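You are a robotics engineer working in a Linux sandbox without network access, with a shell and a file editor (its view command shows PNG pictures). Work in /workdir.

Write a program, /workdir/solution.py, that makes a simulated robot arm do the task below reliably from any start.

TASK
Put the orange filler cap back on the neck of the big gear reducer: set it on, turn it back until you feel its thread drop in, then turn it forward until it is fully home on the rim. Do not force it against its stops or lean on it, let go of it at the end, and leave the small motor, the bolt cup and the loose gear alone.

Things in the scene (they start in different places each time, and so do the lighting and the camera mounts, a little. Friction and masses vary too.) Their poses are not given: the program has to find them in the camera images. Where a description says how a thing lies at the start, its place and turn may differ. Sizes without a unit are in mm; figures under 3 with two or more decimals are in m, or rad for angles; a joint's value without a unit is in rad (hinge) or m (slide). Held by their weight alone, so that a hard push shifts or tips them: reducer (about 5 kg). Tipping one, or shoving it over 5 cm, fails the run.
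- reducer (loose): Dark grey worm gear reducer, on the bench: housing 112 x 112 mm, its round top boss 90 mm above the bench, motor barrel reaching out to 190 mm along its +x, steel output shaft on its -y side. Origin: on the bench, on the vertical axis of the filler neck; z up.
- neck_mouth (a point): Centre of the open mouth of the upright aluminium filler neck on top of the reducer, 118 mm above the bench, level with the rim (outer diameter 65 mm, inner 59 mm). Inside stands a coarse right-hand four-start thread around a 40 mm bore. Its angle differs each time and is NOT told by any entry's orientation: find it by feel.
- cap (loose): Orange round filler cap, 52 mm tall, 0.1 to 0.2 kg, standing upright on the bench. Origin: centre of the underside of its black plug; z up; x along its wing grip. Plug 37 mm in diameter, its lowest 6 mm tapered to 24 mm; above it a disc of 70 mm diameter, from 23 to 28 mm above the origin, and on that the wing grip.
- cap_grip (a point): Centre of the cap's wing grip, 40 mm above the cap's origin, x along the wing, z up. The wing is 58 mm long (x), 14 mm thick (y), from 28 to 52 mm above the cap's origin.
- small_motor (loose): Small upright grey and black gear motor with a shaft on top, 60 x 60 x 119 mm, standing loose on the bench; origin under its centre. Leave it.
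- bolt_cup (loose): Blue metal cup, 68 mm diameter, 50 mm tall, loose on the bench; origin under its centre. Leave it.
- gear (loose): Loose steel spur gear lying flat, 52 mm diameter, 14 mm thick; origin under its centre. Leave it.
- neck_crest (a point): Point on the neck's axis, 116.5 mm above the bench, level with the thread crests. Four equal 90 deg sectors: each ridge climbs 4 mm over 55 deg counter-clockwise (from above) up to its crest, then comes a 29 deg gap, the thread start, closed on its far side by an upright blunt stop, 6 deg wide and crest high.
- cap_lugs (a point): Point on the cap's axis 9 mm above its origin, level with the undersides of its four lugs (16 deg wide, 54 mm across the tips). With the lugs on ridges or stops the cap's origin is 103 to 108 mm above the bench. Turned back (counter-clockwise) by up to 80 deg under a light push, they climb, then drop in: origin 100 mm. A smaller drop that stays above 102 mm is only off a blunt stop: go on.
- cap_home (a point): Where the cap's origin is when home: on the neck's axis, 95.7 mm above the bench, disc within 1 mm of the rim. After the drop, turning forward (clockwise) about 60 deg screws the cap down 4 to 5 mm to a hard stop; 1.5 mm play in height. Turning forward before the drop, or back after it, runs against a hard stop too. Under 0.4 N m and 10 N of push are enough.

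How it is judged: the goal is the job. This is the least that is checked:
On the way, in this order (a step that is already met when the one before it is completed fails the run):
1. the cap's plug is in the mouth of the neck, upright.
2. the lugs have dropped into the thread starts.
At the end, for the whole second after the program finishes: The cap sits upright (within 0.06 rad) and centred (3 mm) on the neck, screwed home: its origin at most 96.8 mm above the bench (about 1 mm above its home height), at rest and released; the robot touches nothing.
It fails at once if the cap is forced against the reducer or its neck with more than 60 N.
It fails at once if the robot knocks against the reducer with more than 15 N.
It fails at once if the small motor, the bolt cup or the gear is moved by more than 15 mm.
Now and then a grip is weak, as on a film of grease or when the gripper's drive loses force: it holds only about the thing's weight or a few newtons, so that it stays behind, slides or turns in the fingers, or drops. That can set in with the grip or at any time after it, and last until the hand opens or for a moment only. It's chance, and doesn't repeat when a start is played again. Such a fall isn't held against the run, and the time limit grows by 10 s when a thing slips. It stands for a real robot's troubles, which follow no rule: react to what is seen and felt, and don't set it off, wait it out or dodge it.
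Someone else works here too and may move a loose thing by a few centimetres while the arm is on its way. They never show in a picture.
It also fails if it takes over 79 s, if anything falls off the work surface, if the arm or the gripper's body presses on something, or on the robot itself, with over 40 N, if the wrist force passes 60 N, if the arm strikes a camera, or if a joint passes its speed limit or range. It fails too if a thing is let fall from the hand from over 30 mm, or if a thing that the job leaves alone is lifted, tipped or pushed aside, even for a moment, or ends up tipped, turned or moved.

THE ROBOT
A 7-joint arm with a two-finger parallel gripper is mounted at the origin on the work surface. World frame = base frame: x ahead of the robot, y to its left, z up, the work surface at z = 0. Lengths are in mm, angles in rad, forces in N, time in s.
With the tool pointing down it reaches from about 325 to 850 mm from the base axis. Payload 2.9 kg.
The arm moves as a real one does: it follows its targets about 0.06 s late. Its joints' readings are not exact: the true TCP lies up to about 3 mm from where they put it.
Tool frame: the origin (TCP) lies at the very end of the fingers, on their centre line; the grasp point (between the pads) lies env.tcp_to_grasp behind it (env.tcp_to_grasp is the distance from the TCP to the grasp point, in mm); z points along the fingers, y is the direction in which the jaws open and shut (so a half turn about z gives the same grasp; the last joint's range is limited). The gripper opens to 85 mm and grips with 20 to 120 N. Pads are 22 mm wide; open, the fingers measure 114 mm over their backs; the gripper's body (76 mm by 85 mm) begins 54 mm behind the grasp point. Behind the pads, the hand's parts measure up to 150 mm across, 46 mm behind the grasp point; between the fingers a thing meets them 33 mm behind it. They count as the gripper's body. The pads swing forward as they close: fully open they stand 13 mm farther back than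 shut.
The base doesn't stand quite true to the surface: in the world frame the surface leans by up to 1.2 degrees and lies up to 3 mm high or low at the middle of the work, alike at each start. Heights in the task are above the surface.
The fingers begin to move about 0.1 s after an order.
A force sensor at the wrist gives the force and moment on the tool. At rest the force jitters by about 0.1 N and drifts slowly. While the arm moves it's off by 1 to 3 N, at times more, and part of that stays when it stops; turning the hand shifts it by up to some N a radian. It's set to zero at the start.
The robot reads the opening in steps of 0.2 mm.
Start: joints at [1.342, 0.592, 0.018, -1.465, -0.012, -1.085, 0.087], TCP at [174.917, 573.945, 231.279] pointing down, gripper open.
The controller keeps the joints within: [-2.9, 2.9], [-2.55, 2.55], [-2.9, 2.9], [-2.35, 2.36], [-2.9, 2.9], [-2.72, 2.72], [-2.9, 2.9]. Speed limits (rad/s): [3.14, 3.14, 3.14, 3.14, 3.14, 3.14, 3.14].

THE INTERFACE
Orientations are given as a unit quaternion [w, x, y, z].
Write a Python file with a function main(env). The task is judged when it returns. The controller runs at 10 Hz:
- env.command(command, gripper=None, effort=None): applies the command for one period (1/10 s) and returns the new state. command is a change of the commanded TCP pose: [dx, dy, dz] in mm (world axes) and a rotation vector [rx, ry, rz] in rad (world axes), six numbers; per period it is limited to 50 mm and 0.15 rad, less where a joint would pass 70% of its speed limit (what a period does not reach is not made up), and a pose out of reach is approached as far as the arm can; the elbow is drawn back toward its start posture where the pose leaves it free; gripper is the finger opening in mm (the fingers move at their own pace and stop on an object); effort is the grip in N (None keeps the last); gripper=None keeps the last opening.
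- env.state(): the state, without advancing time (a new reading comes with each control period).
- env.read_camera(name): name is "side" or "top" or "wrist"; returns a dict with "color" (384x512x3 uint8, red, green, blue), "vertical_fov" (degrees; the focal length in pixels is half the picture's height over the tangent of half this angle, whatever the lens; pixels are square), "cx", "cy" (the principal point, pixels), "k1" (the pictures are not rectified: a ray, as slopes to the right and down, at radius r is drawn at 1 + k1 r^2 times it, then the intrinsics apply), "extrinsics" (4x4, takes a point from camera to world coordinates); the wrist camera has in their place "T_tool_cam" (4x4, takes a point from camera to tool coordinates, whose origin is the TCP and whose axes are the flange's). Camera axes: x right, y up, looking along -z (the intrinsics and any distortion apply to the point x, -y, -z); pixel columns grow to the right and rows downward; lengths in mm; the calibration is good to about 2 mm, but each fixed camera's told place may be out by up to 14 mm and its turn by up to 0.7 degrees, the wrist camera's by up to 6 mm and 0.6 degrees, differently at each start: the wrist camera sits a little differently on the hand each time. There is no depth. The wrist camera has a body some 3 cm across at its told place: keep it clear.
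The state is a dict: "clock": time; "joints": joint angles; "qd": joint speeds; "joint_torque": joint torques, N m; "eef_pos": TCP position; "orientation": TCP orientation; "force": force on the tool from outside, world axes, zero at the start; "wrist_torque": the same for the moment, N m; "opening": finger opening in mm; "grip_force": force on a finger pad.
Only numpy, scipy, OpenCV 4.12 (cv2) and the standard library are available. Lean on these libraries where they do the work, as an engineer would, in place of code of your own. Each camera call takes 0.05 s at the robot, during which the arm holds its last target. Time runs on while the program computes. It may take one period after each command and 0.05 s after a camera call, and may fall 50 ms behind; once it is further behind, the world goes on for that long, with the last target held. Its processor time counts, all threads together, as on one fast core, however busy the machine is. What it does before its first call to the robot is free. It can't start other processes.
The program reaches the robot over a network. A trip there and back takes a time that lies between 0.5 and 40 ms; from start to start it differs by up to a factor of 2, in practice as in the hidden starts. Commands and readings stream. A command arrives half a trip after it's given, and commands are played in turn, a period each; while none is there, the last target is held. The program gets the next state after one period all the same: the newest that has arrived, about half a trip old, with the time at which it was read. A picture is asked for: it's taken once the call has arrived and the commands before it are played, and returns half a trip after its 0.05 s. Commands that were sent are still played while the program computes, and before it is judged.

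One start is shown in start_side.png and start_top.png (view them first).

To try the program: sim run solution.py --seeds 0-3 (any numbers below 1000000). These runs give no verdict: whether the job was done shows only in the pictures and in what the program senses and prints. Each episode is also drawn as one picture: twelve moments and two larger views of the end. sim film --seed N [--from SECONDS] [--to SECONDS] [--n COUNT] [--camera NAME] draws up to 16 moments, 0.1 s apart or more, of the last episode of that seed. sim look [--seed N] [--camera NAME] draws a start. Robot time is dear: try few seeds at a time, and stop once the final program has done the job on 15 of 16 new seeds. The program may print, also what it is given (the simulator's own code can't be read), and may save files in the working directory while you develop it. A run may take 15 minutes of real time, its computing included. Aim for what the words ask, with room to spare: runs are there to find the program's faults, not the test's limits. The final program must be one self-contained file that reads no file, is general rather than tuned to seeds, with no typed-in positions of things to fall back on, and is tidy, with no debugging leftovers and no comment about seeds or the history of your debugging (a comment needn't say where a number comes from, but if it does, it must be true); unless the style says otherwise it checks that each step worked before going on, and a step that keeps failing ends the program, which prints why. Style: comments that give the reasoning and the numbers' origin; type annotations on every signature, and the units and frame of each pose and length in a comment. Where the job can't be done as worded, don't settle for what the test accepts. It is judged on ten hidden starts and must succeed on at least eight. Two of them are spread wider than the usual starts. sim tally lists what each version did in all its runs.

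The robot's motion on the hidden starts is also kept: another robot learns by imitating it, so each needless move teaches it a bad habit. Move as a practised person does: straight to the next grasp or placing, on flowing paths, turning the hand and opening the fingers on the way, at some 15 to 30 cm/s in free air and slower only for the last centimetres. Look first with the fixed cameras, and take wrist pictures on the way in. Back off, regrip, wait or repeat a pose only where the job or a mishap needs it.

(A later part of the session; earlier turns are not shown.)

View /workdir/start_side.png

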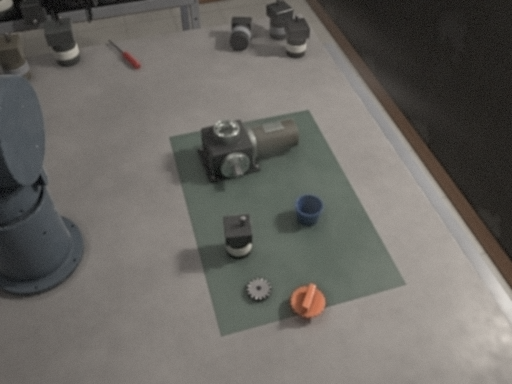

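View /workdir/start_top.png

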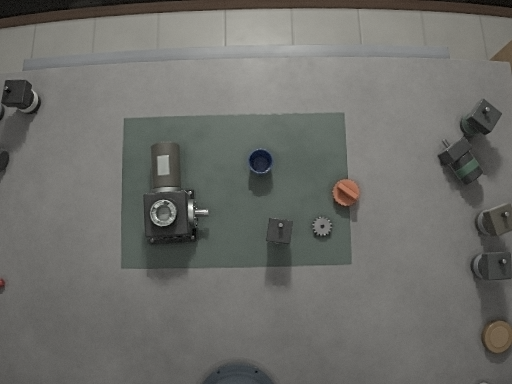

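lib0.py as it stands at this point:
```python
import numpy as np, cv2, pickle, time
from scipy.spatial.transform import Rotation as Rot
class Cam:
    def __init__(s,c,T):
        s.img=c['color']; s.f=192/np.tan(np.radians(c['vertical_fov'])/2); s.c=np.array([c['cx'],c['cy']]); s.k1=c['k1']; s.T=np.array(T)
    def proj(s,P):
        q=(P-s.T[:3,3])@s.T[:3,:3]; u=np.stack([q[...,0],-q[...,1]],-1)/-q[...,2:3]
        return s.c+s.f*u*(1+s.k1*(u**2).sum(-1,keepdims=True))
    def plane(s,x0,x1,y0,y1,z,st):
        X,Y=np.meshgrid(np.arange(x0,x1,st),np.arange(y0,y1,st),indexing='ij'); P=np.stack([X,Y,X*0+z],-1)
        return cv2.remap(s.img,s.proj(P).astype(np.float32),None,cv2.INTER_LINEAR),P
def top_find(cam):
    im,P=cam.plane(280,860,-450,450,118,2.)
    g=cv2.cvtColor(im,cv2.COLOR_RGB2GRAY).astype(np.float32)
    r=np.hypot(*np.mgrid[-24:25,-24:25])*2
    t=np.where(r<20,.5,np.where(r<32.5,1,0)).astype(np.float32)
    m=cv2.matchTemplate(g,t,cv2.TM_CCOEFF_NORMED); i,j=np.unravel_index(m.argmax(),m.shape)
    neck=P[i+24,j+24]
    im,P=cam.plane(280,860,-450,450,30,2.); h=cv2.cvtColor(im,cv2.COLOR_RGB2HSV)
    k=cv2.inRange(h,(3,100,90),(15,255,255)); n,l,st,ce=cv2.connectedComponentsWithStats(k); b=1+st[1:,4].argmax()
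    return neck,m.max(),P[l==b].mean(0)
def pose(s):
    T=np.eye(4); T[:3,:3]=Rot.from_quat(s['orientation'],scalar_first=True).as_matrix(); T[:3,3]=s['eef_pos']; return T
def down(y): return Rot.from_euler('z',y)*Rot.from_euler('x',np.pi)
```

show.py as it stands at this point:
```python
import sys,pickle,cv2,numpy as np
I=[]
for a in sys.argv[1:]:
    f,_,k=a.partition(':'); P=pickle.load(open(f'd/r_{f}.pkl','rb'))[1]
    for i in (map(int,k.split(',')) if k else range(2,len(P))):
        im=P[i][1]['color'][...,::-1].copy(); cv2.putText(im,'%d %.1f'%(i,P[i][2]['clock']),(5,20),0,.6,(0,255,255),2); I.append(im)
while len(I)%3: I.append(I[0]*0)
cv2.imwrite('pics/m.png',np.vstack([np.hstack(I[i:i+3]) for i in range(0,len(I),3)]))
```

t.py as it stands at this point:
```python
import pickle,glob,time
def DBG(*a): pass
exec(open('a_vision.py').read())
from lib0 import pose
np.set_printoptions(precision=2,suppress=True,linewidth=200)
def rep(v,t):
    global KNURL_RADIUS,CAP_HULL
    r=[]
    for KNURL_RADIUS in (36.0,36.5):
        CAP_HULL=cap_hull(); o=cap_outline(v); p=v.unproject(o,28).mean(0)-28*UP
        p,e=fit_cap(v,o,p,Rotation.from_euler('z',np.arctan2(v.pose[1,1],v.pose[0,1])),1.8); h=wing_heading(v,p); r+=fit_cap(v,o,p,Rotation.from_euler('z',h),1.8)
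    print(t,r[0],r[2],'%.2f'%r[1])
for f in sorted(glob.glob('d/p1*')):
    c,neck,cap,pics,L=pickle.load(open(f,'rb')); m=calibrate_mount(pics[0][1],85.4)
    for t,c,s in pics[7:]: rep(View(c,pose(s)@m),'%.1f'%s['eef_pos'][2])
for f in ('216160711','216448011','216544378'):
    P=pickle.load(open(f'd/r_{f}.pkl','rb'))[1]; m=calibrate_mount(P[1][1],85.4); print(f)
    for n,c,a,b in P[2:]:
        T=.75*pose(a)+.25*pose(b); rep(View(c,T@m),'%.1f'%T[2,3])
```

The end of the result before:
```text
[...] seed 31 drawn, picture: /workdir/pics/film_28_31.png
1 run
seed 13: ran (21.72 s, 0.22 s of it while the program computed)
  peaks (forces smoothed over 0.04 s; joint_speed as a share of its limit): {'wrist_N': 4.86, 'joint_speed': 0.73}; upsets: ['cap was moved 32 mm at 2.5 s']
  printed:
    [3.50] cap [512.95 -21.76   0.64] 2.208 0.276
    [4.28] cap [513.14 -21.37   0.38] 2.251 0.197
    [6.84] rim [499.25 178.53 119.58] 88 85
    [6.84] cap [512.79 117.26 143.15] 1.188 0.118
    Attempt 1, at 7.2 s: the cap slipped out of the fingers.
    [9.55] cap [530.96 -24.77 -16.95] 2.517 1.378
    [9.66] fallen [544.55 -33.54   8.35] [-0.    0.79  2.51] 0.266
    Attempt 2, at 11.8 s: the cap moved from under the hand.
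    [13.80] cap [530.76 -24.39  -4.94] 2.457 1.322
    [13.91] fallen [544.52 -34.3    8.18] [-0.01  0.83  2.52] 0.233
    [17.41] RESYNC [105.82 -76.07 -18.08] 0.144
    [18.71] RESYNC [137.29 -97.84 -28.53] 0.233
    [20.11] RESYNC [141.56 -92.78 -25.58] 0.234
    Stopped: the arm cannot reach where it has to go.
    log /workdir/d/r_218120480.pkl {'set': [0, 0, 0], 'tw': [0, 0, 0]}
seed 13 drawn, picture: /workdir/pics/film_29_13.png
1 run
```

```bash
cd /workdir; cat > jl.py <<'E'
import sys,pickle,numpy as np
from lib0 import pose
np.set_printoptions(precision=2,suppress=True,linewidth=220)
L=pickle.load(open(f'd/r_{sys.argv[1]}.pkl','rb'))[0]; p=np.array([174.917, 573.945, 231.279])
for i,(c,g,s) in enumerate(L):
  p=p+c[:3]
  if float(sys.argv[2])<s['clock']<float(sys.argv[3]) and i%int(sys.argv[4])==0: print('%.1f'%s['clock'],s['eef_pos'].round(),(s['eef_pos']-p).round(),pose(s)[:3,2],s['joints'],'%.1f'%abs(s['qd']).max(),s['force'].round(),s['opening'])
E
python3 jl.py 218043301 9.5 13 1; python3 jl.py 218120480 9.3 18 3; python3 show.py 218043301:5,6 218120480:5,6,7,8
```

View /workdir/pics/m.png

```text
9.6 [ 657. -149.  157.] [-1.  1.  7.] [-0.  0. -1.] [-0.18  0.8   0.04 -1.28 -0.03 -1.06 -0.62] 0.2 [ 0. -1. -0.] 29.999000000000002
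9.8 [ 659. -150.  148.] [ 2. -0.  9.] [ 0.  0. -1.] [-0.18  0.81  0.04 -1.28 -0.03 -1.04 -0.61] 0.0 [-1.  0.  0.] 29.999000000000002
9.9 [ 661. -153.  145.] [ 3. -1. 14.] [ 0.01  0.   -1.  ] [-0.18  0.82  0.04 -1.28 -0.03 -1.04 -0.62] 0.2 [ 2. -0.  2.] 29.999000000000002
10.1 [ 658. -154.  129.] [-1.  0.  7.] [-0.01  0.02 -1.  ] [-0.21  0.84  0.06 -1.28 -0.03 -1.04 -0.63] 0.3 [-1. -0. -2.] 29.999000000000002
10.2 [ 659. -154.  119.] [-2.  3.  4.] [-0.03  0.06 -1.  ] [-0.24  0.86  0.09 -1.25 -0.02 -1.07 -0.65] 0.4 [-2.  1. -0.] 29.999000000000002
10.2 [ 662. -159.  111.] [-3.  3.  2.] [-0.05  0.09 -0.99] [-0.27  0.89  0.13 -1.2  -0.02 -1.11 -0.66] 0.5 [-2.  0. -1.] 29.999000000000002
10.3 [ 665. -164.  106.] [-2.  2.  1.] [-0.07  0.14 -0.99] [-0.31  0.92  0.16 -1.15 -0.01 -1.18 -0.68] 0.7 [-0. -0.  0.] 29.999000000000002
10.4 [ 668. -169.  102.] [-2.  2.  1.] [-0.1   0.18 -0.98] [-0.36  0.96  0.21 -1.08 -0.01 -1.25 -0.7 ] 0.8 [-0. -0.  0.] 29.999000000000002
10.6 [ 670. -174.   98.] [-2.  2.  1.] [-0.12  0.24 -0.96] [-0.4   1.    0.25 -1.   -0.01 -1.33 -0.71] 0.9 [-0. -0. -0.] 29.999000000000002
10.7 [ 674. -176.   95.] [-2.  5.  0.] [-0.15  0.3  -0.94] [-0.43  1.05  0.31 -0.91 -0.01 -1.43 -0.72] 1.0 [-0.  1.  0.] 29.999000000000002
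10.8 [ 676. -181.   91.] [-1.  5. -0.] [-0.18  0.35 -0.92] [-0.47  1.11  0.36 -0.8  -0.03 -1.53 -0.73] 1.1 [ 0.  0. -0.] 29.999000000000002
10.8 [ 679. -187.   88.] [-1.  4. -0.] [-0.2   0.4  -0.89] [-0.49  1.17  0.43 -0.68 -0.05 -1.65 -0.73] 1.4 [-0.  1. -0.] 29.999000000000002
10.9 [ 681. -193.   86.] [-0.  2.  0.] [-0.23  0.44 -0.87] [-0.51  1.25  0.52 -0.53 -0.1  -1.78 -0.73] 1.8 [-0. -0. -1.] 29.999000000000002
11.1 [ 682. -196.   80.] [-1.  1. -3.] [-0.25  0.48 -0.84] [-0.52  1.32  0.66 -0.36 -0.21 -1.92 -0.72] 2.0 [ 0. -0.  3.] 29.999000000000002
11.2 [ 680. -193.   66.] [ -4.   6. -15.] [-0.27  0.51 -0.82] [-0.56  1.36  0.88 -0.34 -0.39 -1.98 -0.69] 2.3 [-1.  0. -4.] 29.999000000000002
11.2 [ 684. -194.   71.] [-2.  7. -6.] [-0.27  0.53 -0.81] [-0.61  1.37  1.1  -0.36 -0.57 -2.03 -0.66] 2.2 [1. 0. 3.] 29.999000000000002
11.3 [ 682. -196.   69.] [-4.  5. -5.] [-0.29  0.54 -0.79] [-0.67  1.39  1.32 -0.38 -0.75 -2.08 -0.62] 2.2 [-0. -0. -0.] 29.999000000000002
11.4 [ 681. -195.   65.] [-5.  5. -6.] [-0.3   0.55 -0.78] [-0.71  1.43  1.54 -0.42 -0.93 -2.13 -0.59] 2.2 [ 0. -0.  0.] 29.999000000000002
11.6 [ 679. -191.   58.] [-5.  6. -8.] [-0.31  0.57 -0.76] [-0.75  1.48  1.71 -0.45 -1.07 -2.18 -0.56] 0.5 [ 0. -1.  1.] 29.999000000000002
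11.7 [ 672. -189.   51.] [-13.   8. -16.] [-0.33  0.58 -0.75] [-0.77  1.49  1.71 -0.48 -1.06 -2.18 -0.55] 0.1 [-2. -0. -2.] 29.999000000000002
11.8 [ 675. -192.   52.] [-10.   6. -15.] [-0.32  0.57 -0.76] [-0.75  1.49  1.71 -0.46 -1.08 -2.18 -0.56] 0.4 [ 1. -1.  0.] 29.999000000000002
11.8 [ 677. -193.   55.] [ -8.   5. -12.] [-0.31  0.57 -0.76] [-0.75  1.49  1.75 -0.45 -1.12 -2.19 -0.56] 0.4 [ 0. -0. -1.] 29.999000000000002
11.9 [ 679. -192.   59.] [-6.  5. -9.] [-0.31  0.56 -0.76] [-0.76  1.5   1.8  -0.45 -1.17 -2.2  -0.56] 0.7 [-0. -1.  0.] 29.999000000000002
12.1 [ 679. -187.   60.] [ -8.  12. -10.] [-0.32  0.57 -0.76] [-0.76  1.51  1.89 -0.45 -1.24 -2.23 -0.56] 0.9 [ 1.  1. -1.] 29.999000000000002
12.2 [ 677. -184.   62.] [-13.  17. -12.] [-0.32  0.59 -0.74] [-0.76  1.54  1.96 -0.45 -1.3  -2.26 -0.56] 0.4 [0. 0. 0.] 29.999000000000002
12.2 [ 672. -187.   62.] [-19.  15. -13.] [-0.32  0.6  -0.73] [-0.77  1.54  1.98 -0.45 -1.3  -2.27 -0.56] 0.1 [-0. -0. -2.] 29.999000000000002
12.4 [ 671. -186.   65.] [-19.  14.  -7.] [-0.32  0.61 -0.73] [-0.78  1.54  1.99 -0.46 -1.29 -2.28 -0.54] 0.6 [-0.  1. -2.] 29.999000000000002
12.5 [ 670. -184.   69.] [-18.  12.   2.] [-0.33  0.6  -0.73] [-0.82  1.56  2.   -0.55 -1.26 -2.28 -0.48] 1.1 [-1. -2.  3.] 29.999000000000002
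12.6 [ 667. -179.   62.] [-18.  11.   2.] [-0.33  0.61 -0.72] [-0.86  1.57  1.95 -0.66 -1.16 -2.24 -0.42] 1.0 [ 0.  0. -1.] 29.999000000000002
12.7 [ 663. -175.   53.] [-20.   9.   0.] [-0.33  0.61 -0.72] [-0.9   1.57  1.89 -0.74 -1.08 -2.19 -0.38] 0.8 [ 4. -6. 12.] 29.999000000000002
9.8 [523. -18. 151.] [ 3. -1. 12.] [ 0.01 -0.   -1.  ] [ 0.1   0.58 -0.06 -1.76  0.05 -0.79 -1.77] 0.3 [ 0. -0.  2.] 29.999000000000002
10.1 [519. -14. 120.] [3. 0. 4.] [ 0.03 -0.04 -1.  ] [ 0.16  0.62 -0.09 -1.83  0.01 -0.66 -1.76] 0.5 [-0.  0.  0.] 29.999000000000002
10.4 [513.  -8. 104.] [5. 0. 4.] [ 0.11 -0.13 -0.99] [ 0.32  0.66 -0.19 -1.92 -0.07 -0.48 -1.7 ] 0.7 [ 0. -1.  1.] 29.999000000000002
10.7 [504.  -2.  93.] [5. 2. 2.] [ 0.22 -0.24 -0.95] [ 0.58  0.76 -0.39 -2.02 -0.14 -0.26 -1.63] 1.0 [-1. -0.  0.] 29.999000000000002
11.0 [497.   5.  84.] [ 4.  4. -2.] [ 0.35 -0.33 -0.88] [ 0.85  0.95 -0.59 -2.11 -0.12 -0.02 -1.6 ] 0.8 [-1.  0. -0.] 29.999000000000002
11.3 [491.   7.  76.] [ 1.  5. -5.] [ 0.46 -0.38 -0.8 ] [ 1.03  1.16 -0.7  -2.17  0.01  0.18 -1.65] 0.6 [0. 0. 1.] 29.999000000000002
11.6 [492.   6.  67.] [-1.  6. -7.] [ 0.54 -0.41 -0.74] [ 1.11  1.31 -0.73 -2.19  0.15  0.31 -1.73] 0.4 [-1.  0.  0.] 29.999000000000002
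11.9 [499.  -5.  64.] [-5.  1.  2.] [ 0.57 -0.42 -0.7 ] [ 1.11  1.36 -0.73 -2.19  0.24  0.36 -1.81] 0.2 [-1.  0.  1.] 29.999000000000002
12.2 [511.  -9.  61.] [-0. -0. -6.] [ 0.54 -0.39 -0.74] [ 1.01  1.28 -0.69 -2.16  0.22  0.33 -1.91] 0.6 [ 0.  0. -0.] 29.999000000000002
12.5 [513. -11.  81.] [-0. -1. -8.] [ 0.45 -0.33 -0.83] [ 0.86  1.04 -0.63 -2.14  0.09  0.17 -2.02] 0.9 [ 0. -0.  0.] 29.999000000000002
12.8 [512. -11. 112.] [-1. -1. -9.] [ 0.32 -0.23 -0.92] [ 0.64  0.76 -0.48 -2.07 -0.05 -0.12 -2.13] 1.1 [1. 1. 0.] 29.999000000000002
13.1 [511. -11. 147.] [ 1. -2. -7.] [ 0.19 -0.13 -0.97] [ 0.37  0.57 -0.25 -1.97 -0.06 -0.45 -2.28] 1.0 [ 1. -1.  1.] 29.999000000000002
13.4 [508.  -9. 173.] [ 0. -4. -6.] [ 0.07 -0.05 -1.  ] [ 0.2   0.51 -0.12 -1.85  0.   -0.72 -2.41] 0.7 [ 1. -1. -0.] 29.999000000000002
13.7 [506.  -7. 188.] [-0. -4. -4.] [ 0.01 -0.   -1.  ] [ 0.14  0.51 -0.07 -1.78  0.04 -0.85 -2.46] 0.2 [ 1. -0.  1.] 29.999000000000002
14.2 [507.  -3. 191.] [-1.  3. -1.] [ 0.  0. -1.] [ 0.13  0.5  -0.06 -1.77  0.04 -0.87 -2.5 ] 0.3 [ 0. -0. -0.] 29.999000000000002
14.5 [511.  -6. 196.] [ 1.  4. -1.] [ 0.    0.01 -1.  ] [ 0.1   0.49 -0.03 -1.77  0.03 -0.88 -2.65] 0.6 [ 0. -0. -0.] 29.999000000000002
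14.8 [516.  -8. 203.] [6. 4. 1.] [ 0.01  0.01 -1.  ] [ 0.04  0.46  0.05 -1.78 -0.02 -0.89 -2.86] 0.8 [0. 0. 0.] 29.999000000000002
15.1 [518.  -9. 209.] [4. 7. 1.] [ 0.01  0.01 -1.  ] [-0.41  0.34  0.62 -1.97 -0.24 -0.89 -2.9 ] 2.2 [ 0. -1.  0.] 29.999000000000002
15.4 [521. -12. 214.] [2. 8. 1.] [ 0.  0. -1.] [-0.89  0.32  1.28 -2.13 -0.38 -0.94 -2.89] 2.2 [ 1. -1.  2.] 29.999000000000002
15.7 [523. -20. 217.] [-2.  4. -1.] [-0.01 -0.02 -1.  ] [-1.19  0.6   1.87 -2.21 -0.61 -1.22 -2.89] 1.7 [ 2. -2.  1.] 29.999000000000002
16.0 [520. -24. 212.] [-12.   2.  -9.] [-0.04 -0.01 -1.  ] [-1.15  1.19  2.27 -2.21 -0.79 -1.85 -2.9 ] 2.2 [ 1.  0. -0.] 29.999000000000002
16.3 [526. -17. 220.] [-12.  13.   2.] [-0.03 -0.02 -1.  ] [-0.91  1.66  2.67 -2.14 -0.79 -2.51 -2.89] 2.2 [ 1.  1. -0.] 29.999000000000002
16.6 [500.  -5. 218.] [-43.  29.   9.] [-0.04 -0.01 -1.  ] [-0.8   1.8   2.88 -2.15 -0.55 -2.72 -2.9 ] 0.8 [ 0. -0. -0.] 29.999000000000002
16.9 [470.  18. 211.] [-76.  54.  20.] [-0.05 -0.08 -1.  ] [-0.75  1.8   2.89 -2.21 -0.37 -2.72 -2.9 ] 0.4 [2. 0. 1.] 29.999000000000002
17.2 [450.  34. 195.] [-99.  72.  28.] [-0.05 -0.13 -0.99] [-0.71  1.82  2.9  -2.27 -0.26 -2.72 -2.9 ] 0.3 [1. 1. 0.] 29.999000000000002
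17.5 [435.  43. 167.] [-113.   82.   19.] [-0.05 -0.13 -0.99] [-0.7   1.88  2.9  -2.34 -0.23 -2.72 -2.9 ] 0.1 [ 0.  0. -2.] 29.999000000000002
17.8 [435.  44. 167.] [-115.   83.   19.] [-0.05 -0.13 -0.99] [-0.7   1.88  2.9  -2.34 -0.23 -2.72 -2.9 ] 0.0 [ 1. -0. -0.] 29.999000000000002
```

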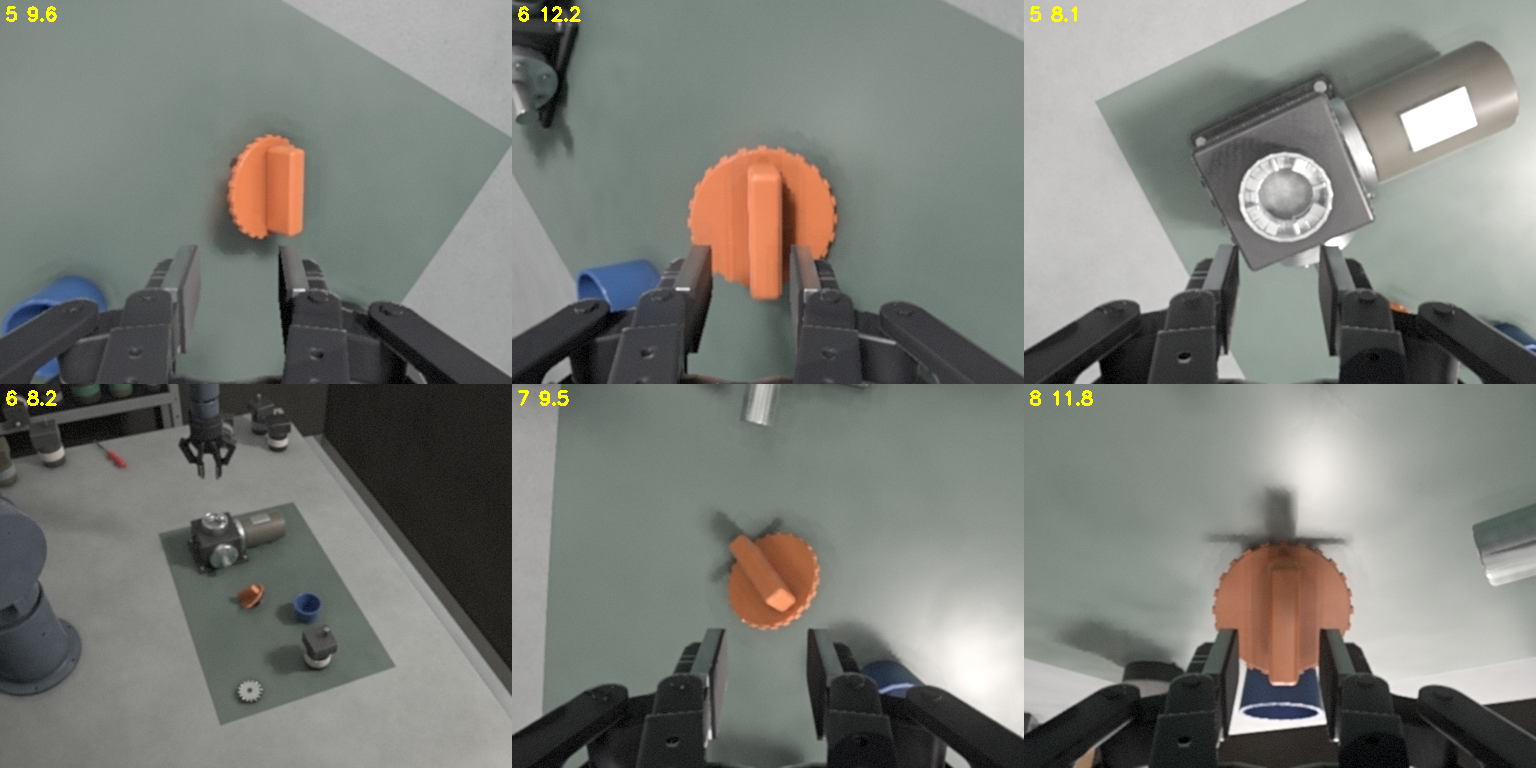

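```bash
cd /workdir; cat > t.py <<'E'
import pickle,glob,time
def DBG(*a): print(*a)
exec(open('src.py').read())
from lib0 import pose
np.set_printoptions(precision=2,suppress=True,linewidth=200)
P=pickle.load(open('d/r_218120480.pkl','rb'))[1]; m=calibrate_mount(P[1][1],85.4)
n,c,a,b=P[8]; v=View(c,(.75*pose(a)+.25*pose(b))@m)
h=cv2.cvtColor(cv2.blur(c['color'],(3,3)),cv2.COLOR_RGB2HSV); print(h[200,200:345:8].T)
k=cv2.inRange(h,(3,85,60),(16,255,255)); o=max(cv2.findContours(k,0,1)[0],key=len)[:,0]; print(cv2.minAreaRect(np.float32(v.unproject(o,28)[:,:2])))
S=[]
for f in sorted(glob.glob('d/r_*')):
    for n,c,a,b in pickle.load(open(f,'rb'))[1][2:]:
        h=cv2.cvtColor(cv2.blur(c['color'],(3,3)),cv2.COLOR_RGB2HSV); k=cv2.erode(cv2.inRange(h,(0,70,40),(25,255,255)),np.ones((7,7)))>0
        if k.sum()>3000: S.append(np.percentile(h[k],[2,50,98],axis=0))
print(np.min(S,0),np.max(S,0))
E
python3 t.py
```

```text
[[  9   9   9   9   9   9  10  10  10  10   9   9   9   9   9  10  21  25  30]
 [125 129 129 131 132 140 152 142 144 147 132 128 122 117 115  97   9   8   8]
 [163 164 166 162 143 124 124 131 126 127 133 139 163 175 178 165 202 203 202]]
((556.3436279296875, -44.092735290527344), (72.9389419555664, 190.46302795410156), 51.03291320800781)
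[[  3.  82.  50.]
 [  7.  93. 112.]
 [  9. 148. 168.]] [[ 10. 136. 192.]
 [ 14. 168. 255.]
 [ 16. 188. 255.]]
```

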